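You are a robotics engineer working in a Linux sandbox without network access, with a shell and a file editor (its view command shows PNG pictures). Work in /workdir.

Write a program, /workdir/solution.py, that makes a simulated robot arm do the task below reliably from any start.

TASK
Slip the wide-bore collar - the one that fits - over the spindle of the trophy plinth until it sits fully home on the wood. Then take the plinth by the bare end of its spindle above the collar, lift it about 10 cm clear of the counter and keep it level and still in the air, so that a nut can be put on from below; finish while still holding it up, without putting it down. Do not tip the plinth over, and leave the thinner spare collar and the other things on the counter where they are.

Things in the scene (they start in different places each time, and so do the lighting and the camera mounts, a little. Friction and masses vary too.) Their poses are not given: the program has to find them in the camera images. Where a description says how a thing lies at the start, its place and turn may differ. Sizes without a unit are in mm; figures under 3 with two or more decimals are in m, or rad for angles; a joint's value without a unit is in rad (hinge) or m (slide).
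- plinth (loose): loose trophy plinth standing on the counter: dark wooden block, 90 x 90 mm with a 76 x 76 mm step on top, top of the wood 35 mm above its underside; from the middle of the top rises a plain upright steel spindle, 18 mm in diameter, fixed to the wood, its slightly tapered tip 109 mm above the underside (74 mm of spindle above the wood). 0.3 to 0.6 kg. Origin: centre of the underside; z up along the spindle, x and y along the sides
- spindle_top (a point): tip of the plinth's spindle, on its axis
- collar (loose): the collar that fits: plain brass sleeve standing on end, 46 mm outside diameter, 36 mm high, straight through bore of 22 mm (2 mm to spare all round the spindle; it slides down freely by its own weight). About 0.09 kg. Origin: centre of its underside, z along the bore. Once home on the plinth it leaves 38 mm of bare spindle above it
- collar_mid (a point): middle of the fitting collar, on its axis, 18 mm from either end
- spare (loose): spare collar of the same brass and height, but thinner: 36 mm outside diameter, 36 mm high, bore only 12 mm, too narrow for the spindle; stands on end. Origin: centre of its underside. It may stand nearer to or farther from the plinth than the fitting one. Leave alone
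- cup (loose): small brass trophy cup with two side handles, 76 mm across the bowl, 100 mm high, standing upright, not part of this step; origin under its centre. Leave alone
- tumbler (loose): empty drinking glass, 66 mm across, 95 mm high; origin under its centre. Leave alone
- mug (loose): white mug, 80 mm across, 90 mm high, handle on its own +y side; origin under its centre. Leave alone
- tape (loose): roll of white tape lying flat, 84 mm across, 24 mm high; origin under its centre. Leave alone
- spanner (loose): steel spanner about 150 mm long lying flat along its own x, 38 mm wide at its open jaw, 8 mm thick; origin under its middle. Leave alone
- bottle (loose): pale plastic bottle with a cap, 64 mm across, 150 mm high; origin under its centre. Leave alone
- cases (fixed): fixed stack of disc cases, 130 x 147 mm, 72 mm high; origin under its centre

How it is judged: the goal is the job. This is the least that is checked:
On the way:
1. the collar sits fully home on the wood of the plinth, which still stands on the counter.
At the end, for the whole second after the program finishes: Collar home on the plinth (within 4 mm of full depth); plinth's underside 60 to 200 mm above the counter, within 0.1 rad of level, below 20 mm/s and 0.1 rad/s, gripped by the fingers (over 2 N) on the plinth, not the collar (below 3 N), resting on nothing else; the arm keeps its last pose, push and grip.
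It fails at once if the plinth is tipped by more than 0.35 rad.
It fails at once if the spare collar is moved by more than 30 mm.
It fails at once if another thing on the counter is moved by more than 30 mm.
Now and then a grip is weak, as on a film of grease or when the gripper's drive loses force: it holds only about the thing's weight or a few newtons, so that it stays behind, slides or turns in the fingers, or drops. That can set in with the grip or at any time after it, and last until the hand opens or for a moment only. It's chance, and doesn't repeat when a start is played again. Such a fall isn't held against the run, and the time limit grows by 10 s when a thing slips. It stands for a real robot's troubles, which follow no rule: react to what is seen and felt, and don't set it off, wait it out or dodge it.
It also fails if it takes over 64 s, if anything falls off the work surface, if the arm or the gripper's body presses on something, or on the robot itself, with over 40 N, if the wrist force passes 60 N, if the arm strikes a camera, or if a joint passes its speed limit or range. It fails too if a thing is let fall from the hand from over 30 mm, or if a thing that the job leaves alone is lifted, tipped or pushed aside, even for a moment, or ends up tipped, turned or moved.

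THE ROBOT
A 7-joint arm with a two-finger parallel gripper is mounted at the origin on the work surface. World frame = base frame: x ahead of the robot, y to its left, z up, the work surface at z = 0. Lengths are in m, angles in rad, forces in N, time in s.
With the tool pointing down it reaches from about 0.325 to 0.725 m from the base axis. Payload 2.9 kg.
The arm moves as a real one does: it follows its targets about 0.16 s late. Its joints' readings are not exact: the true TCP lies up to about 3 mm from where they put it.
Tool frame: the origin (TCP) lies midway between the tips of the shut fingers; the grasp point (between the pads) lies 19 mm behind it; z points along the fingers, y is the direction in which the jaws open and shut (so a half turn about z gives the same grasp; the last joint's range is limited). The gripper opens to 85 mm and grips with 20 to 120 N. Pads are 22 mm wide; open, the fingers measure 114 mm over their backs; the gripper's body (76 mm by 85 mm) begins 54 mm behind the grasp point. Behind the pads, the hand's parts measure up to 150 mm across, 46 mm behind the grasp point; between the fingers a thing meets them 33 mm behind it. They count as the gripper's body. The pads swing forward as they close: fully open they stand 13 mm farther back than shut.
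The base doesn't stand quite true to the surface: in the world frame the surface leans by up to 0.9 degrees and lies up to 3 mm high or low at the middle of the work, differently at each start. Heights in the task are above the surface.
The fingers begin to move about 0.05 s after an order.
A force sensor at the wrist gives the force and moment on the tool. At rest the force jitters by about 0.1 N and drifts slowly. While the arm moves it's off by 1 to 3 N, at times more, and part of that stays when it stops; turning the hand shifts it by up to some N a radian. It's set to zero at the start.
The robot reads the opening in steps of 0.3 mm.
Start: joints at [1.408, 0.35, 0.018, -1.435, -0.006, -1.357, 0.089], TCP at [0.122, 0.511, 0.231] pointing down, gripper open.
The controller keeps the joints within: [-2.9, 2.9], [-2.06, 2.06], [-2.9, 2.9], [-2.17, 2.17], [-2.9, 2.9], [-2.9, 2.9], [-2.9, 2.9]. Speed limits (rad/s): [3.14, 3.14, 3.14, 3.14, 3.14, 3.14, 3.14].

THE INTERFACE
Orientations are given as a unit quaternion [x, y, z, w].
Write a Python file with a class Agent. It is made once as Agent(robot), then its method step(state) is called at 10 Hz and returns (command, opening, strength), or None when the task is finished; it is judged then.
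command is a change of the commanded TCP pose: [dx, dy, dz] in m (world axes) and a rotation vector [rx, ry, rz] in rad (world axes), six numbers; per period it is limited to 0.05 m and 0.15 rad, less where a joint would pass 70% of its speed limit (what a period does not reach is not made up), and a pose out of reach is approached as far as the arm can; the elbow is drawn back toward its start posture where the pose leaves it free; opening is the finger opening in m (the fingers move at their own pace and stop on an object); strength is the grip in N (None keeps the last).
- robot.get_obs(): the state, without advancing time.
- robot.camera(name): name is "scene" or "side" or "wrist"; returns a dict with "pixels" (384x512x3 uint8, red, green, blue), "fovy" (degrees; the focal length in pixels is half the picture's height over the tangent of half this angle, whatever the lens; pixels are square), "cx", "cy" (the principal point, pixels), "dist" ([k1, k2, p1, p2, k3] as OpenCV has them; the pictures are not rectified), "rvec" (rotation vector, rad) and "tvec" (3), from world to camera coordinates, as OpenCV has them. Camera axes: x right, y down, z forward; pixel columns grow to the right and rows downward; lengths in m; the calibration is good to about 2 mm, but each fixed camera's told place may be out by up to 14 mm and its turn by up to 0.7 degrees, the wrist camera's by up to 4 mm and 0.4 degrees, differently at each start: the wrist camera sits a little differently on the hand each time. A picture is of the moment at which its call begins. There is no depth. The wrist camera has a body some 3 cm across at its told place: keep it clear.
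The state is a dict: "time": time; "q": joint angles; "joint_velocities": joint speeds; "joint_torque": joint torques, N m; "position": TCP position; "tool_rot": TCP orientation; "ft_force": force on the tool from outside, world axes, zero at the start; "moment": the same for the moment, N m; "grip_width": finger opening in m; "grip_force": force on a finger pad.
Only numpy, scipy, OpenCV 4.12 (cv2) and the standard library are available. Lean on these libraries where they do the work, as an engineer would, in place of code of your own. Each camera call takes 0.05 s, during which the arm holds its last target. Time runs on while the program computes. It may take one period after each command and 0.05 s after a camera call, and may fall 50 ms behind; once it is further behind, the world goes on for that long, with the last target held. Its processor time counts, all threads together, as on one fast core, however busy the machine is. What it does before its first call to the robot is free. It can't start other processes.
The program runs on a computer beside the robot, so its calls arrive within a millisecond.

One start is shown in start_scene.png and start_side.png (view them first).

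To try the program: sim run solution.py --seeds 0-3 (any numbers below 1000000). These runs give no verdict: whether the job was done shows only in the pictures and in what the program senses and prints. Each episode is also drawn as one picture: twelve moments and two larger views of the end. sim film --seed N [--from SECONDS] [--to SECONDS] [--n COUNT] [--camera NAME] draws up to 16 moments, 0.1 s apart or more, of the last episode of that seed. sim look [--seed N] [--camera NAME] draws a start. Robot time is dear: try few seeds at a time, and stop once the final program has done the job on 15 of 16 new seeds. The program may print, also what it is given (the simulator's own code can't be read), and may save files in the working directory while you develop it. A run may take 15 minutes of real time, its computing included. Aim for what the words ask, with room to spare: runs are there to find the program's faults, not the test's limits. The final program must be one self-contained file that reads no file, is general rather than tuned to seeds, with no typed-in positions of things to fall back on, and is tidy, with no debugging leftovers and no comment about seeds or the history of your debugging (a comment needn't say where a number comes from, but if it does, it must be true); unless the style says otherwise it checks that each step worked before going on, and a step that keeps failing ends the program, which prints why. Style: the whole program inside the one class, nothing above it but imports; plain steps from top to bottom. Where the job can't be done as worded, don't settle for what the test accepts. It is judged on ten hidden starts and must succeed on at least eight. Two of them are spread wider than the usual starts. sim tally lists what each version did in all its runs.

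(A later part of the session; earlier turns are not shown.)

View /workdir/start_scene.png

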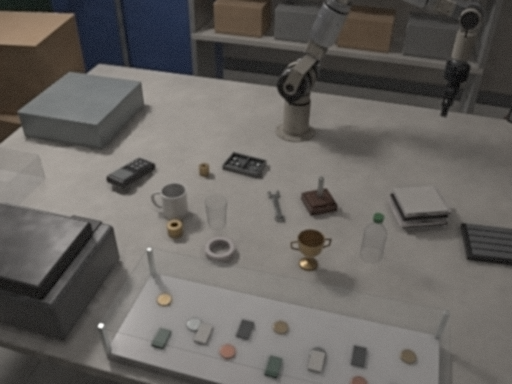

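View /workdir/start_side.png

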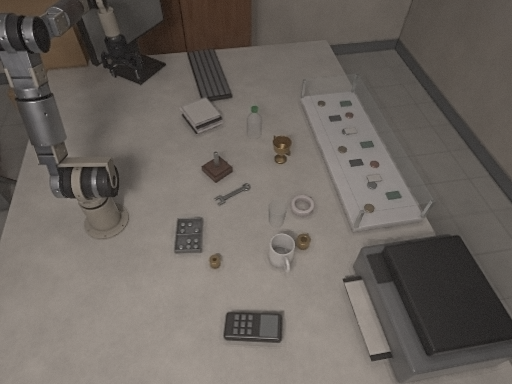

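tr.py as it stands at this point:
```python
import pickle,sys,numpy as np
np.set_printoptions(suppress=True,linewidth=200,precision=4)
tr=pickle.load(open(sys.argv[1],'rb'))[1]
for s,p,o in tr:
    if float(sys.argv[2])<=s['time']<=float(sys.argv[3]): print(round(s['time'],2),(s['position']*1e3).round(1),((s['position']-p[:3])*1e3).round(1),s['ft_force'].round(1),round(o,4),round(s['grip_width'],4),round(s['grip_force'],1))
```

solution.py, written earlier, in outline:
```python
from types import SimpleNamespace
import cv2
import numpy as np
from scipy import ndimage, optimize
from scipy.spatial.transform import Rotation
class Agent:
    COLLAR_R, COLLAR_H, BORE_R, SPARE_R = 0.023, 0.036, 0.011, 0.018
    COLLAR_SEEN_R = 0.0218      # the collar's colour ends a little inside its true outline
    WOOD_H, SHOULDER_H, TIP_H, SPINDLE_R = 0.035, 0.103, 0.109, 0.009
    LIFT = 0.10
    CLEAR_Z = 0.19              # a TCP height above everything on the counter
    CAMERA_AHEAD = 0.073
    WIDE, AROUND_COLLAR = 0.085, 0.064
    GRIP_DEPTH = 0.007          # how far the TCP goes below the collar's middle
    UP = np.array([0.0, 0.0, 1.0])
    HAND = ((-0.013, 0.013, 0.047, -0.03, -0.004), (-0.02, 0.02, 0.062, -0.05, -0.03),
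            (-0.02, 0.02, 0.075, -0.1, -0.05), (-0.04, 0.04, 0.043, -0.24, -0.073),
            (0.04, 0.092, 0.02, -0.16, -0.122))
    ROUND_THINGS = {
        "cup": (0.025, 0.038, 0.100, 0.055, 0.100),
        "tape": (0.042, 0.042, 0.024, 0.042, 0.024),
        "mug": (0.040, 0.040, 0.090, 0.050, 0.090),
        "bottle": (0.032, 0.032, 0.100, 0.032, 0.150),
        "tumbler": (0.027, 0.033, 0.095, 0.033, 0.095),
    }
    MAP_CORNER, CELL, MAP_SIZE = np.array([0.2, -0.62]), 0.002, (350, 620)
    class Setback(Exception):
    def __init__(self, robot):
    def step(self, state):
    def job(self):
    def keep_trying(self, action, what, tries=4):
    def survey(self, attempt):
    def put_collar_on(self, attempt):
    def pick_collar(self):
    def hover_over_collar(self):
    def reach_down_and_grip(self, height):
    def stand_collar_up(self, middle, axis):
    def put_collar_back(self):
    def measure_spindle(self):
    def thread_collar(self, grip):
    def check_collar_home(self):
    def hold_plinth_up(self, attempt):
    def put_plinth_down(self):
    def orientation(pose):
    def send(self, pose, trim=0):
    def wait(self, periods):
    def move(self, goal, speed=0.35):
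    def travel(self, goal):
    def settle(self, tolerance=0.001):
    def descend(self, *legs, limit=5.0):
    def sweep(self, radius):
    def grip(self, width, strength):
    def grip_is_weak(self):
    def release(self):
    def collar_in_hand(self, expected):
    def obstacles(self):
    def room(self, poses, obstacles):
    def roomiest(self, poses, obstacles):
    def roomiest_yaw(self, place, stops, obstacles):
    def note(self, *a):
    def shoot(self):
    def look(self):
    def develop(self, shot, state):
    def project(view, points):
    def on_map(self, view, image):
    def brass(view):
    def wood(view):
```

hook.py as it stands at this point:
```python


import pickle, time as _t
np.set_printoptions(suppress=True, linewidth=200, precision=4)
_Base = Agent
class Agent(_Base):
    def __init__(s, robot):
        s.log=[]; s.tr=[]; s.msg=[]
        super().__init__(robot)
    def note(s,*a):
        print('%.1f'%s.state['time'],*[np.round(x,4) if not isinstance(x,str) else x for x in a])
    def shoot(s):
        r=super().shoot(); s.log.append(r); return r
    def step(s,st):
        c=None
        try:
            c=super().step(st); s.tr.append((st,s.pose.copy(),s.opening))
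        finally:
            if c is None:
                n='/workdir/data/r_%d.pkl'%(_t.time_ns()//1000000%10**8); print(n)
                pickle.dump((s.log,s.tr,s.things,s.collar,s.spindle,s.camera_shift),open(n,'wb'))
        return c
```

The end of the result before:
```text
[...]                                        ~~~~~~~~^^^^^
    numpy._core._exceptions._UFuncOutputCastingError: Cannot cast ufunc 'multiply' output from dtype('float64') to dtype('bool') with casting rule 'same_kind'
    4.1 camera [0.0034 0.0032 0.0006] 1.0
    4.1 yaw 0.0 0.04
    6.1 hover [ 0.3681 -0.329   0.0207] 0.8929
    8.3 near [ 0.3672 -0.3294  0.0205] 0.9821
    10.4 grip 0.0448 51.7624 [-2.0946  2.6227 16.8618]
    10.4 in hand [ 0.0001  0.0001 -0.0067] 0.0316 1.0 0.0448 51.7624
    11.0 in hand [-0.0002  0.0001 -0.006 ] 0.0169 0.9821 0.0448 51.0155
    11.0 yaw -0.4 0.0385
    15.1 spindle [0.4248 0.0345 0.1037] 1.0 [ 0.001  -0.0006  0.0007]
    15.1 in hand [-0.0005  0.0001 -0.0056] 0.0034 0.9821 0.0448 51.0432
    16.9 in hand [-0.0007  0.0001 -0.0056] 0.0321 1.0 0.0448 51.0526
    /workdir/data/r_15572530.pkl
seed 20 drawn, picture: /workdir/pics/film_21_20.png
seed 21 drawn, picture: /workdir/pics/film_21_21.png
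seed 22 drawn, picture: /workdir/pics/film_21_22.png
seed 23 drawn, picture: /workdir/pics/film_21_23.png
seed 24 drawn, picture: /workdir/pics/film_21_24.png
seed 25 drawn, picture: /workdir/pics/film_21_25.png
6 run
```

```bash
cd /workdir; sed -i 's/np.round(x,4) if/np.round(np.array(x,float),4) if/' hook.py; sed -i 's/round(s\[.grip_force.\],1))/round(s["grip_force"],1),s["q"].round(2))/' tr.py; python3 tr.py data/r_15542494.pkl 0 11.5 | cut -c1-170;python3 tr.py data/r_15542494.pkl 19 24 | cut -c1-170; cat > maps.py <<'E'
import pickle,sys,cv2,numpy as np
from solution import Agent
class Rb:
    def get_obs(s): return st0
rows=[]
for f in sys.argv[1:]:
    L,tr,th,col,sp,sh=pickle.load(open(f,'rb')); st0=L[0][1]
    a=Agent(Rb()); a.calibrate_camera([a.develop(*x) for x in L[:9]]); vs=[a.develop(*x) for x in L[:9]]
    W=[a.on_map(v,a.unhidden) for v in vs]
    o=sum(a.on_map(v,v.grey)*w for v,w in zip(vs,W))/(sum(W)+1e-3); o=cv2.cvtColor(np.uint8(np.clip(o*300-120,0,255)),8)
    for k,v in th.items():
        c=tuple(((v[0]-a.MAP_CORNER)/a.CELL).astype(int)); cv2.circle(o,c,int(a.ROUND_THINGS.get(k,[.018])[0]/a.CELL),(0,0,255)); cv2.putText(o,k,(c[0]+15,c[1]),0,.4,(255,0,0))
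    rows.append(o)
rows+=[o*0]*(-len(rows)%6)
cv2.imwrite('m.png',np.vstack([np.hstack(rows[i:i+6]) for i in range(0,len(rows),6)]))
E
python3 maps.py data/r_*
```

View /workdir/m.png

```text
0.0 [117.5 512.2 231. ] [-3.6  2.7 -1.4] [0. 0. 0.] 0.085 0.0855 0.0 [ 1.41  0.35  0.02 -1.43 -0.01 -1.36  0.09]
0.1 [117.4 512.2 231.4] [-14.5  10.9  -5.3] [-0.4  0.1 -0.2] 0.085 0.0849 0.0 [ 1.41  0.35  0.02 -1.43 -0.01 -1.36  0.09]
0.2 [120.8 511.4 234.3] [-28.3  23.   -9.1] [-1.   0.6  0.3] 0.085 0.0849 0.0 [ 1.41  0.34  0.02 -1.44 -0.01 -1.35  0.09]
0.3 [131.3 505.1 237.9] [-40.4  33.8 -14.5] [-1.   1.4 -0.4] 0.085 0.0849 0.0 [ 1.4   0.33  0.01 -1.45 -0.01 -1.35  0.09]
0.4 [146.8 493.6 242.9] [-51.7  42.5 -20.1] [-1.2  0.5 -1.2] 0.085 0.0849 0.0 [ 1.38  0.3  -0.01 -1.47 -0.   -1.34  0.09]
0.5 [167.1 478.4 250.5] [-60.8  49.4 -24. ] [-0.5  0.6 -0.4] 0.085 0.0849 0.0 [ 1.36  0.27 -0.04 -1.5   0.   -1.32  0.09]
0.6 [191.4 459.5 260.3] [-66.6  53.3 -26.1] [-0.2  0.5 -0.3] 0.085 0.0849 0.0 [ 1.33  0.23 -0.07 -1.52  0.01 -1.31  0.09]
0.7 [219.2 439.  271.4] [-68.3  54.9 -26.7] [-1.4  0.6 -0.4] 0.085 0.0849 0.0 [ 1.3   0.19 -0.11 -1.54  0.01 -1.29  0.09]
0.8 [248.2 417.2 283. ] [-66.   53.2 -25.7] [ 0.5  0.6 -0.1] 0.085 0.0849 0.0 [ 1.26  0.16 -0.14 -1.56  0.01 -1.28  0.09]
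0.9 [276.7 395.4 294.3] [-60.2  48.5 -23.2] [0.6 0.3 0.4] 0.085 0.0849 0.0 [ 1.22  0.13 -0.18 -1.57  0.01 -1.27  0.09]
1.0 [303.4 374.7 304.9] [-50.6  40.8 -19.4] [0.4 0.1 1. ] 0.085 0.0849 0.0 [ 1.18  0.11 -0.21 -1.57  0.01 -1.26  0.09]
1.1 [327.9 354.  312.8] [-36.8  28.2 -15.8] [ 1.4 -0.2 -0.1] 0.085 0.0849 0.0 [ 1.14  0.1  -0.23 -1.57  0.   -1.25  0.09]
1.2 [349.1 334.  318.3] [-19.3  10.9 -11.7] [-0.2  0.1  0.2] 0.085 0.0849 0.0 [ 1.11  0.09 -0.26 -1.57  0.   -1.24  0.09]
1.3 [362.4 324.9 324.3] [-24.7  24.5  -5.7] [-0.1 -0.3  0.5] 0.085 0.0849 0.0 [ 1.09  0.08 -0.26 -1.56 -0.   -1.23  0.09]
1.45 [371.1 320.8 328.4] [-33.4  44.1  -1.6] [ 0.3  0.4 -0. ] 0.085 0.0849 0.0 [ 1.06  0.08 -0.26 -1.55 -0.   -1.23  0.09]
1.55 [380.2 312.1 330.6] [-40.   60.2   0.6] [-0.2  0.9  0.2] 0.085 0.0849 0.0 [ 1.05  0.08 -0.27 -1.55 -0.   -1.22  0.09]
1.65 [397.7 289.2 332.5] [-36.9  62.9   2.5] [ 0.9  0.4 -0.3] 0.085 0.0849 0.0 [ 1.01  0.08 -0.29 -1.55 -0.   -1.22  0.09]
1.8 [420.3 255.6 332.8] [-27.1  55.8   2.8] [ 0.4  0.6 -0.7] 0.085 0.0849 0.0 [ 0.95  0.09 -0.31 -1.54 -0.   -1.22  0.09]
1.9 [432.  235.6 332.8] [-26.6  63.    2.8] [ 0.3 -0.4 -0.7] 0.085 0.0849 0.0 [ 0.92  0.09 -0.33 -1.54  0.   -1.22  0.09]
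2.0 [442.9 215.  332.8] [-25.2  70.2   2.8] [-0.8  0.7 -0.3] 0.085 0.0849 0.0 [ 0.88  0.09 -0.35 -1.54  0.01 -1.22  0.09]
2.15 [459.9 175.6 332.8] [-16.1  59.1   2.8] [-0.1 -0.3  0.1] 0.085 0.0849 0.0 [ 0.82  0.1  -0.37 -1.53  0.01 -1.22  0.08]
2.25 [467.8 154.6 332.8] [-14.3  66.9   2.8] [ 0.  -0.1  1.3] 0.085 0.0849 0.0 [ 0.78  0.1  -0.38 -1.53  0.01 -1.22  0.08]
2.35 [474.6 133.3 332.7] [-11.9  74.6   2.7] [0.4 2.6 0.7] 0.085 0.0849 0.0 [ 0.75  0.11 -0.4  -1.53  0.02 -1.22  0.08]
2.5 [484.3  90.7 332.8] [-4.8 61.3  2.8] [ 1.1 -0.7 -0.3] 0.085 0.0849 0.0 [ 0.68  0.11 -0.42 -1.52  0.02 -1.22  0.08]
2.6 [488.3  69.1 332.7] [-1.7 69.1  2.7] [ 0.2 -0.5  0.4] 0.085 0.0849 0.0 [ 0.64  0.11 -0.43 -1.52  0.02 -1.22  0.08]
2.7 [491.2  47.  332.6] [ 2.  76.4  2.6] [ 0.9  1.  -0.1] 0.085 0.0849 0.0 [ 0.61  0.12 -0.44 -1.52  0.03 -1.22  0.07]
2.85 [493.    3.  332.7] [ 6.6 61.7  2.7] [ 0.  -0.5 -0.6] 0.085 0.0849 0.0 [ 0.54  0.12 -0.46 -1.52  0.03 -1.22  0.07]
2.95 [493.2 -18.3 332.6] [11.1 69.4  2.6] [-0.6  0.1 -0.2] 0.085 0.0849 0.0 [ 0.5   0.12 -0.47 -1.51  0.03 -1.22  0.07]
3.05 [492.  -41.1 332.6] [16.1 75.4  2.6] [-0.7  2.5 -0.7] 0.085 0.0849 0.0 [ 0.46  0.13 -0.48 -1.51  0.04 -1.22  0.07]
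3.2 [486.  -84.7 332.7] [17.9 60.1  2.7] [-0.1 -0.7  0.2] 0.085 0.0849 0.0 [ 0.39  0.13 -0.5  -1.51  0.04 -1.22  0.07]
3.3 [ 482.3 -105.3  332.6] [23.7 67.3  2.6] [ 0.5 -0.5  0.1] 0.085 0.0849 0.0 [ 0.35  0.13 -0.51 -1.51  0.04 -1.22  0.07]
3.4 [ 477.  -127.9  332.5] [29.6 71.9  2.5] [-0.3  0.9 -0.2] 0.085 0.0849 0.0 [ 0.31  0.13 -0.51 -1.51  0.05 -1.22  0.07]
3.55 [ 463.3 -169.7  332.7] [28.7 56.6  2.7] [-1.   0.2 -0.2] 0.085 0.0849 0.0 [ 0.24  0.14 -0.53 -1.51  0.05 -1.22  0.06]
3.65 [ 456.2 -188.9  332.5] [35.9 63.1  2.5] [-0.5  0.3 -0.5] 0.085 0.0849 0.0 [ 0.2   0.14 -0.54 -1.5   0.05 -1.22  0.06]
3.75 [ 446.7 -210.6  332.4] [42.3 66.   2.4] [0.5 0.2 0.3] 0.085 0.0849 0.0 [ 0.16  0.14 -0.54 -1.5   0.06 -1.22  0.06]
3.9 [ 425.8 -249.3  332.7] [38.7 51.1  2.7] [-2.  -1.2  0. ] 0.085 0.0849 0.0 [ 0.09  0.14 -0.56 -1.5   0.06 -1.22  0.06]
4.0 [ 415.5 -266.6  332.4] [47.1 56.5  2.4] [-0.2  0.6  0.6] 0.085 0.0849 0.0 [ 0.05  0.15 -0.56 -1.5   0.06 -1.22  0.06]
4.1 [ 402.1 -286.6  332.4] [31.8 34.5  4.5] [-0.  -1.1  0.4] 0.064 0.0849 0.0 [ 0.    0.15 -0.57 -1.5   0.06 -1.22  0.06]
4.99 [ 371.4 -325.9  330.3] [ -4.7 -10.5   8.7] [-0.1  0.2  0. ] 0.064 0.0793 0.0 [-0.09  0.16 -0.59 -1.5   0.07 -1.22  0.06]
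5.09 [ 373.9 -324.   329.6] [-11.4 -17.9  18.3] [0.  0.1 0.3] 0.064 0.0659 0.0 [-0.09  0.16 -0.58 -1.5   0.07 -1.22  0.06]
5.19 [ 380.  -319.4  326.6] [-17.8 -25.8  29. ] [ 0.  -0.   0.1] 0.064 0.0639 0.0 [-0.1   0.16 -0.56 -1.5   0.07 -1.22  0.06]
5.29 [ 387.4 -311.5  317.4] [-25.4 -32.9  36.4] [-0.2 -1.  -0.3] 0.064 0.0639 0.0 [-0.11  0.17 -0.53 -1.51  0.07 -1.22  0.06]
5.39 [ 397.5 -301.4  305.1] [-32.3 -39.9  42.8] [-0.6  0.8  1. ] 0.064 0.0639 0.0 [-0.11  0.18 -0.5  -1.52  0.07 -1.21  0.06]
5.49 [ 410.9 -288.3  290.3] [-37.1 -45.   48.1] [-0.4  1.4  1. ] 0.064 0.0639 0.0 [-0.11  0.21 -0.46 -1.53  0.08 -1.2   0.05]
5.59 [ 426.8 -272.9  273.1] [-39.7 -48.2  51.4] [-0.4 -0.3  0.3] 0.064 0.0639 0.0 [-0.11  0.24 -0.43 -1.53  0.09 -1.19  0.05]
5.69 [ 443.5 -256.5  253.9] [-41.2 -50.   52.2] [-0.1 -0.4  1.1] 0.064 0.0639 0.0 [-0.11  0.27 -0.39 -1.53  0.09 -1.18  0.04]
5.79 [ 459.2 -238.1  231.8] [-42.5 -48.7  48.8] [ 0.7 -1.1 -0.9] 0.064 0.0639 0.0 [-0.11  0.31 -0.35 -1.53  0.1  -1.18  0.03]
5.89 [ 476.4 -220.1  211.1] [-40.3 -45.7  44.7] [ 0.8 -1.  -1.1] 0.064 0.0639 0.0 [-0.11  0.36 -0.31 -1.52  0.1  -1.17  0.03]
5.99 [ 493.7 -202.8  192. ] [-35.5 -40.8  39.3] [-0.4 -0.4 -0.5] 0.064 0.0639 0.0 [-0.1   0.4  -0.27 -1.5   0.1  -1.17  0.03]
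6.09 [ 509.7 -186.3  174.4] [-28.7 -33.7  31.9] [-0.8  1.   0. ] 0.064 0.0639 0.0 [-0.1   0.44 -0.23 -1.48  0.1  -1.17  0.02]
6.19 [ 524.1 -171.8  159.1] [-20.  -24.9  23. ] [-0.8  1.3 -0.6] 0.064 0.0639 0.0 [-0.1   0.48 -0.2  -1.46  0.1  -1.17  0.02]
6.29 [ 535.1 -160.2  147.1] [-11.  -15.2  13.1] [-0.7  0.3 -0.7] 0.064 0.0639 0.0 [-0.09  0.51 -0.18 -1.44  0.09 -1.17  0.02]
6.39 [ 543.1 -151.1  139.6] [-3.  -6.2  5.6] [-0.6  0.9 -0.7] 0.064 0.0639 0.0 [-0.09  0.53 -0.16 -1.43  0.09 -1.18  0.02]
6.49 [ 548.3 -144.3  135.9] [2.2 0.6 1.9] [-0.2  0.5 -0.1] 0.064 0.0639 0.0 [-0.08  0.55 -0.14 -1.42  0.08 -1.18  0.03]
6.59 [ 550.  -143.6  134.8] [3.9 1.3 0.8] [ 0.2  0.4 -0.3] 0.064 0.0639 0.0 [-0.09  0.55 -0.13 -1.41  0.08 -1.18  0.03]
6.69 [ 550.2 -145.   134.5] [ 4.2 -0.1  5.2] [-0.4 -0.1  0.3] 0.064 0.0639 0.0 [-0.1   0.55 -0.13 -1.41  0.07 -1.18  0.03]
6.84 [ 549.9 -147.8  134. ] [ 4.1 -3.  17.5] [-0.4  0.2 -0.1] 0.064 0.0639 0.0 [-0.11  0.55 -0.12 -1.41  0.07 -1.18  0.03]
6.94 [ 551.4 -150.6  132.7] [ 5.8 -5.9 33.6] [ 0.1 -0.2  0.8] 0.064 0.0639 0.0 [-0.11  0.55 -0.12 -1.42  0.06 -1.17  0.04]
7.04 [ 552.  -149.3  122.9] [ 6.6 -4.6 41.3] [0.4 0.4 0.3] 0.064 0.0639 0.0 [-0.11  0.56 -0.11 -1.43  0.06 -1.15  0.04]
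7.14 [ 551.3 -147.6  107.9] [ 6.1 -2.9 38.9] [ 0.3  0.9 -0.8] 0.064 0.0639 0.0 [-0.12  0.57 -0.1  -1.45  0.06 -1.12  0.04]
7.24 [ 550.9 -147.4   92. ] [ 5.7 -2.7 27.7] [ 0.3  0.4 -0.7] 0.064 0.0639 0.0 [-0.12  0.59 -0.1  -1.47  0.06 -1.09  0.04]
7.34 [ 550.2 -147.4   78.3] [ 5.1 -2.8 14.1] [ 0.2 -0.6 -0.5] 0.064 0.0639 0.0 [-0.12  0.6  -0.09 -1.48  0.06 -1.06  0.04]
7.44 [ 549.7 -146.9   70. ] [ 4.6 -2.3  5.7] [ 0.  -0.2 -0.5] 0.064 0.0639 0.0 [-0.12  0.61 -0.09 -1.5   0.06 -1.04  0.04]
7.54 [ 549.6 -146.7   66.7] [ 4.5 -2.   2.4] [-0.1 -0.2 -0. ] 0.064 0.0639 0.0 [-0.13  0.61 -0.09 -1.5   0.06 -1.03  0.04]
7.64 [ 549.6 -146.4   65.5] [ 4.5 -1.8  1.2] [-0.2  0.   0.4] 0.064 0.0639 0.0 [-0.13  0.61 -0.08 -1.5   0.06 -1.03  0.04]
7.74 [ 549.4 -146.3   64.8] [ 4.3 -1.6  0.5] [-0.1 -0.   0.2] 0.064 0.0639 0.0 [-0.13  0.61 -0.08 -1.5   0.05 -1.03  0.04]
7.84 [ 549.2 -146.1   64.1] [ 4.1 -1.5 -0.1] [0.1 0.2 0.4] 0.064 0.0639 0.0 [-0.13  0.61 -0.07 -1.51  0.05 -1.03  0.05]
7.94 [ 549.  -146.1   63.6] [ 3.9 -1.4 -0.6] [0.1 0.3 0.1] 0.064 0.0639 0.0 [-0.13  0.61 -0.07 -1.51  0.05 -1.03  0.05]
8.04 [ 548.9 -146.1   63.2] [ 3.8 -1.4 -1.1] [-0.2 -0.   0. ] 0.064 0.0639 0.0 [-0.14  0.61 -0.07 -1.51  0.05 -1.03  0.05]
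8.14 [ 548.7 -146.1   62.7] [ 3.6 -1.4 -1.5] [-0.2  0.1  0.1] 0.064 0.0639 0.0 [-0.14  0.61 -0.06 -1.51  0.04 -1.02  0.05]
8.24 [ 548.6 -146.    62.3] [ 3.5 -1.4 -1.9] [-0.1  0.1  0. ] 0.064 0.0639 0.0 [-0.14  0.61 -0.06 -1.51  0.04 -1.02  0.05]
8.34 [ 548.5 -146.    62.1] [ 3.4 -1.3 -2.1] [-0.2  0.1 -0.2] 0.064 0.0639 0.0 [-0.14  0.61 -0.06 -1.51  0.04 -1.02  0.05]
8.44 [ 548.7 -146.1   63. ] [ 3.6 -1.4 -1.3] [-0.3 -0.1 -0.1] 0.064 0.0639 0.0 [-0.15  0.61 -0.06 -1.51  0.04 -1.02  0.06]
8.54 [ 548.9 -146.1   63.7] [ 3.8 -1.4 -5.3] [-0.2 -0.   0.1] 0.064 0.0639 0.0 [-0.15  0.61 -0.05 -1.51  0.03 -1.02  0.06]
8.64 [ 549.2 -146.1   64.4] [  4.1  -1.4 -17.2] [-0.1 -0.2 -0.6] 0.064 0.0639 0.0 [-0.15  0.61 -0.05 -1.51  0.03 -1.02  0.06]
8.74 [ 549.1 -146.1   67.4] [  4.   -1.4 -31.7] [-0.  -0.2 -0.8] 0.064 0.0639 0.0 [-0.15  0.6  -0.05 -1.51  0.03 -1.03  0.06]
8.84 [ 545.5 -145.4   75.4] [  0.4  -0.7 -41.2] [-0.7 -0.2 -1.5] 0.064 0.0639 0.0 [-0.15  0.59 -0.04 -1.51  0.03 -1.05  0.06]
8.94 [ 547.2 -145.8   90.6] [  2.1  -1.1 -38.8] [ 0.2 -0.3 -0.1] 0.064 0.0639 0.0 [-0.15  0.57 -0.04 -1.49  0.03 -1.08  0.06]
9.04 [ 547.7 -145.9  106.7] [  2.6  -1.2 -27.3] [-0.  -0.3  0.1] 0.064 0.0639 0.0 [-0.16  0.55 -0.04 -1.47  0.02 -1.12  0.07]
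9.14 [ 548.1 -146.   120.4] [  4.9  -1.8 -13.6] [-0.2  0.9  0.6] 0.064 0.0639 0.0 [-0.16  0.54 -0.04 -1.46  0.02 -1.15  0.07]
9.24 [ 548.3 -146.   128.8] [ 7.1 -2.3 -5.2] [0.1 0.5 0.1] 0.064 0.0639 0.0 [-0.16  0.53 -0.03 -1.45  0.02 -1.16  0.07]
9.34 [ 547.5 -145.7  132.2] [ 6.3 -2.  -1.8] [-0.3 -0.   0.1] 0.064 0.0639 0.0 [-0.16  0.53 -0.03 -1.45  0.02 -1.17  0.07]
9.44 [ 547.7 -145.7  134.7] [ 6.5 -2.   0.7] [-0.1  0.   0.1] 0.064 0.0639 0.0 [-0.16  0.52 -0.03 -1.45  0.02 -1.17  0.07]
9.54 [ 548.  -145.6  135.8] [ 6.8 -1.9  1.8] [ 0.3 -0.   0.5] 0.064 0.0639 0.0 [-0.16  0.52 -0.03 -1.45  0.01 -1.17  0.07]
9.64 [ 547.  -145.5  135.4] [ 5.5 -1.7  6.1] [-0.1  0.1  0. ] 0.064 0.0639 0.0 [-0.17  0.52 -0.03 -1.45  0.01 -1.17  0.07]
9.79 [ 545.7 -145.3  134.4] [ 3.5 -1.3 17.8] [-0.3  0.1 -0.2] 0.064 0.0639 0.0 [-0.17  0.52 -0.02 -1.45  0.01 -1.17  0.07]
9.89 [ 545.5 -145.2  132.4] [ 2.4 -1.  33.4] [ 0.   0.  -0.5] 0.064 0.0639 0.0 [-0.17  0.52 -0.02 -1.46  0.01 -1.16  0.08]
9.99 [ 546.9 -145.6  125. ] [ 2.9 -1.2 43.5] [ 0.5 -0.2  0.5] 0.064 0.0639 0.0 [-0.17  0.52 -0.02 -1.47  0.01 -1.14  0.08]
10.09 [ 547.3 -145.5  109.6] [ 2.6 -1.  40.9] [0.3 0.2 0.4] 0.064 0.0639 0.0 [-0.17  0.54 -0.02 -1.48  0.01 -1.11  0.08]
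10.19 [ 547.9 -145.6   93.4] [ 3.  -1.  29.4] [ 0.3 -1.2 -0.3] 0.064 0.0639 0.0 [-0.17  0.56 -0.02 -1.5   0.01 -1.08  0.08]
10.29 [ 548.4 -145.8   79.6] [ 3.5 -1.2 15.6] [-0.   0.2 -0.3] 0.064 0.0639 0.0 [-0.17  0.58 -0.02 -1.51  0.01 -1.05  0.08]
10.39 [ 548.7 -146.    70.8] [ 3.8 -1.4  6.8] [-0.3  0.1 -0.5] 0.064 0.0639 0.0 [-0.17  0.59 -0.01 -1.52  0.01 -1.03  0.08]
10.49 [ 549.  -146.1   67.1] [ 4.1 -1.5  3. ] [-0.4 -0.5 -0.3] 0.064 0.0639 0.0 [-0.17  0.59 -0.01 -1.52  0.01 -1.03  0.08]
10.59 [ 549.2 -146.2   65.6] [ 4.2 -1.5  1.6] [-0.1 -0.  -0.1] 0.064 0.0639 0.0 [-0.17  0.6  -0.01 -1.52  0.01 -1.02  0.08]
10.69 [ 549.2 -146.1   65. ] [ 4.2 -1.5  0.9] [ 0.  -0.1  0. ] 0.064 0.0639 0.0 [-0.18  0.6  -0.01 -1.52  0.01 -1.02  0.08]
10.79 [ 549.1 -146.1   64.7] [ 4.2 -1.5  0.6] [ 0.  -0.1  0.2] 0.064 0.0639 0.0 [-0.18  0.6  -0.01 -1.52  0.01 -1.02  0.08]
10.89 [ 548.7 -146.1   64.1] [ 3.8 -1.4  0.1] [ 0.2 -0.1  0.4] 0.064 0.0639 0.0 [-0.18  0.6  -0.01 -1.52  0.01 -1.02  0.08]
10.99 [ 546.4 -145.2   62. ] [ 1.5 -0.6 -2. ] [-0.7  0.3  0.1] 0.064 0.0639 0.0 [-0.18  0.6  -0.01 -1.53  0.   -1.02  0.08]
11.09 [ 545.3 -144.8   60.9] [ 0.4 -0.2 -3.2] [-0.1  0.1  0.2] 0.064 0.0639 0.0 [-0.18  0.6  -0.01 -1.53  0.   -1.02  0.08]
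11.19 [ 544.9 -144.8   60.7] [-0.1 -0.1 -3.3] [-0.3 -0.  -0.1] 0.064 0.0639 0.0 [-0.18  0.6  -0.01 -1.54  0.   -1.02  0.08]
11.29 [ 545.2 -144.9   61.8] [ 0.3 -0.2 -2.3] [ 0.  -0.1 -0. ] 0.064 0.0639 0.0 [-0.18  0.59 -0.   -1.54  0.   -1.02  0.08]
11.39 [ 545.4 -144.9   62.6] [ 0.5 -0.1  1.2] [0.1 0.1 0. ] 0.064 0.0639 0.0 [-0.18  0.59 -0.   -1.54  0.   -1.02  0.08]
19.0 [404.5  52.3 142.2] [-22.4   5.6   6.2] [ 0.6 -0.2 -0.7] 0 0.044 52.3 [ 0.26  0.17 -0.03 -1.92  0.01 -1.05  0.42]
19.1 [416.   49.3 138.9] [-10.9   2.7   2.9] [ 0.4 -0.3 -1.1] 0 0.044 52.3 [ 0.25  0.2  -0.03 -1.89  0.01 -1.05  0.4 ]
19.2 [424.1  45.6 136.9] [-2.8 -1.1  0.9] [ 1.   0.3 -0.8] 0 0.044 52.3 [ 0.23  0.22 -0.03 -1.87  0.01 -1.05  0.4 ]
19.3 [426.7  42.5 136.2] [-0.2 -4.2  0.2] [-0.1 -0.7 -0.7] 0 0.044 52.3 [ 0.23  0.23 -0.03 -1.87  0.01 -1.05  0.39]
19.4 [427.8  44.9 135.9] [ 0.9 -1.8 -0.1] [ 0.1 -0.2 -0.5] 0 0.044 52.3 [ 0.23  0.23 -0.03 -1.87  0.01 -1.05  0.39]
19.5 [427.9  46.5 135.9] [ 1.  -0.2 -0.1] [ 0.   0.2 -0.7] 0 0.044 52.3 [ 0.24  0.23 -0.03 -1.86  0.01 -1.05  0.39]
19.6 [428.   47.1 135.9] [ 1.1  0.4 -0.1] [-0.1 -0.1 -0.7] 0 0.044 52.3 [ 0.24  0.23 -0.03 -1.86  0.01 -1.05  0.39]
19.7 [428.   47.  135.8] [ 1.1  0.3 -0.2] [ 0.1 -0.3 -0.6] 0 0.044 52.3 [ 0.24  0.23 -0.04 -1.86  0.01 -1.05  0.39]
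19.8 [428.   46.8 135.8] [ 1.1  0.1 -0.2] [ 0.1 -0.3 -0.5] 0 0.044 52.3 [ 0.24  0.23 -0.04 -1.86  0.01 -1.05  0.39]
19.9 [427.9  46.7 135.9] [ 1.  -0.  -0.1] [ 0.2 -0.2 -0.7] 0 0.044 52.3 [ 0.25  0.23 -0.04 -1.86  0.01 -1.05  0.39]
20.0 [427.3  46.5 135.9] [ 0.4 -0.2 -0.1] [ 0.2 -0.2 -0.7] 0 0.044 52.3 [ 0.25  0.23 -0.04 -1.86  0.01 -1.05  0.39]
20.1 [427.1  46.3 135.9] [ 0.2 -0.3  2.4] [ 0.1 -0.2 -0.8] 0 0.044 52.3 [ 0.25  0.23 -0.04 -1.86  0.01 -1.05  0.39]
20.31 [426.9  46.2 135.9] [-0.  -0.5  4.9] [-0.1 -0.3 -0.5] 0 0.044 52.3 [ 0.25  0.23 -0.04 -1.86  0.01 -1.05  0.39]
20.41 [426.7  46.2 135.1] [-0.2 -0.5  6.6] [-0.2 -0.2 -0.8] 0 0.044 52.3 [ 0.25  0.23 -0.05 -1.86  0.01 -1.05  0.39]
20.51 [427.8  46.4 133.8] [ 0.9 -0.3  7.8] [-0.1 -0.3 -0.6] 0 0.044 52.3 [ 0.25  0.24 -0.05 -1.86  0.01 -1.04  0.39]
20.61 [428.1  46.5 131.1] [ 1.2 -0.2  7.6] [ 0.3 -0.4 -1. ] 0 0.044 52.3 [ 0.25  0.24 -0.05 -1.87  0.01 -1.04  0.39]
20.71 [427.6  46.4 128.1] [ 0.7 -0.3  7.1] [-0.1 -0.4 -0.8] 0 0.044 52.3 [ 0.25  0.24 -0.05 -1.87  0.01 -1.03  0.39]
20.81 [427.2  46.3 125.2] [ 0.3 -0.4  6.7] [ 0.2  0.  -0.7] 0 0.044 52.3 [ 0.25  0.25 -0.05 -1.88  0.01 -1.02  0.39]
20.91 [427.   46.2 122.5] [ 0.1 -0.4  6.5] [-0.2 -0.3 -0.5] 0 0.044 52.3 [ 0.25  0.25 -0.05 -1.88  0.02 -1.01  0.39]
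21.01 [426.9  46.2 119.9] [-0.  -0.5  6.4] [ 0.1  0.2 -0.8] 0 0.044 52.3 [ 0.26  0.25 -0.05 -1.88  0.02 -1.01  0.38]
21.11 [426.8  46.3 117.3] [-0.1 -0.4  6.3] [ 0.2 -0.1 -0.5] 0 0.044 52.3 [ 0.26  0.26 -0.05 -1.89  0.02 -1.    0.38]
21.21 [426.8  46.2 114.8] [-0.1 -0.5  4.8] [ 0.2 -0.2 -0.7] 0 0.044 52.3 [ 0.26  0.26 -0.05 -1.89  0.02 -0.99  0.38]
21.31 [426.7  46.2 112.4] [-0.2 -0.5  8.4] [-0.1 -0.3 -0.9] 0 0.044 52.3 [ 0.26  0.26 -0.06 -1.89  0.02 -0.99  0.38]
21.41 [426.9  46.2 110.2] [-0.  -0.5 12.2] [-0.5 -0.1 -0.5] 0 0.044 52.3 [ 0.26  0.27 -0.06 -1.89  0.02 -0.98  0.38]
21.51 [426.8  46.2 106. ] [-0.1 -0.5 14. ] [-0.3 -0.2 -0.8] 0 0.044 52.3 [ 0.26  0.27 -0.06 -1.9   0.02 -0.97  0.38]
21.61 [426.8  46.2 100.6] [-0.1 -0.5 14.7] [-0.5 -0.3 -0.7] 0 0.044 52.3 [ 0.26  0.28 -0.06 -1.91  0.02 -0.96  0.38]
21.71 [426.7  46.2  94.9] [-0.2 -0.5 14.9] [-0.5  0.2 -0.5] 0 0.044 52.3 [ 0.26  0.29 -0.06 -1.91  0.02 -0.94  0.38]
21.81 [426.7  46.2  88.9] [-0.2 -0.5 14.9] [-0.4 -0.  -1. ] 0 0.044 52.3 [ 0.26  0.3  -0.06 -1.92  0.02 -0.93  0.38]
21.91 [426.8  46.2  83. ] [-0.1 -0.5 15. ] [ 0.1  0.2 -0.7] 0 0.044 52.3 [ 0.26  0.31 -0.06 -1.93  0.02 -0.91  0.38]
22.01 [426.8  46.2  77. ] [-0.1 -0.5 15. ] [ 0.1  0.3 -1.3] 0 0.044 52.3 [ 0.26  0.32 -0.06 -1.93  0.02 -0.89  0.38]
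22.11 [426.8  46.2  71. ] [-0.1 -0.5 11. ] [-0.2 -0.5 -0.4] 0 0.044 52.3 [ 0.26  0.33 -0.06 -1.94  0.03 -0.88  0.38]
22.21 [426.7  46.2  65.4] [-0.2 -0.5  6.9] [-0.5 -0.2 -1.4] 0 0.044 52.3 [ 0.26  0.34 -0.06 -1.94  0.03 -0.86  0.37]
22.31 [426.7  46.2  61.9] [-0.2 -0.5  4.9] [-0.3 -0.1 -1.4] 0 0.044 52.3 [ 0.26  0.34 -0.06 -1.95  0.03 -0.85  0.37]
22.41 [426.8  46.2  59.6] [-0.1 -0.5  4.1] [-0.3 -0.2 -1. ] 0 0.044 52.3 [ 0.26  0.35 -0.06 -1.95  0.03 -0.85  0.37]
22.51 [426.8  46.2  57.9] [-0.1 -0.5  3.9] [-0.1 -0.5 -1. ] 0 0.044 52.3 [ 0.26  0.35 -0.06 -1.95  0.03 -0.84  0.37]
22.61 [426.8  46.2  56.3] [-0.1 -0.5  3.8] [-0.2  0.  -0.7] 0 0.044 52.3 [ 0.26  0.35 -0.06 -1.95  0.03 -0.84  0.37]
22.71 [426.8  46.2  54.7] [-0.1 -0.5  3.7] [ 0.1 -0.1 -0.8] 0 0.044 52.3 [ 0.26  0.36 -0.07 -1.95  0.03 -0.84  0.37]
22.81 [426.8  46.2  53.2] [-0.1 -0.5  3.7] [-0.2 -0.2 -0.5] 0 0.044 52.3 [ 0.27  0.36 -0.07 -1.95  0.03 -0.83  0.37]
22.91 [426.8  46.2  51.7] [-0.1 -0.5  3.7] [-0.2 -0.2 -0.7] 0 0.044 52.3 [ 0.27  0.36 -0.07 -1.95  0.03 -0.83  0.37]
23.01 [426.8  46.2  50.2] [-0.1 -0.5  3.7] [-0.3 -0.3 -0.9] 0 0.044 52.3 [ 0.27  0.36 -0.07 -1.96  0.03 -0.82  0.37]
23.11 [426.7  46.2  48.7] [-0.2 -0.5  3.7] [-0.2 -0.3 -0.5] 0 0.044 52.3 [ 0.27  0.37 -0.07 -1.96  0.03 -0.82  0.37]
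23.21 [426.7  46.2  47.2] [-0.2 -0.5  3.2] [-0.2 -0.1 -0.9] 0 0.044 52.3 [ 0.27  0.37 -0.07 -1.96  0.03 -0.82  0.37]
23.31 [426.9  46.2  47. ] [ 0.  -0.5  0. ] [-3.4 -0.3 16.1] 0 0.044 54.3 [ 0.27  0.37 -0.07 -1.96  0.03 -0.82  0.37]
```

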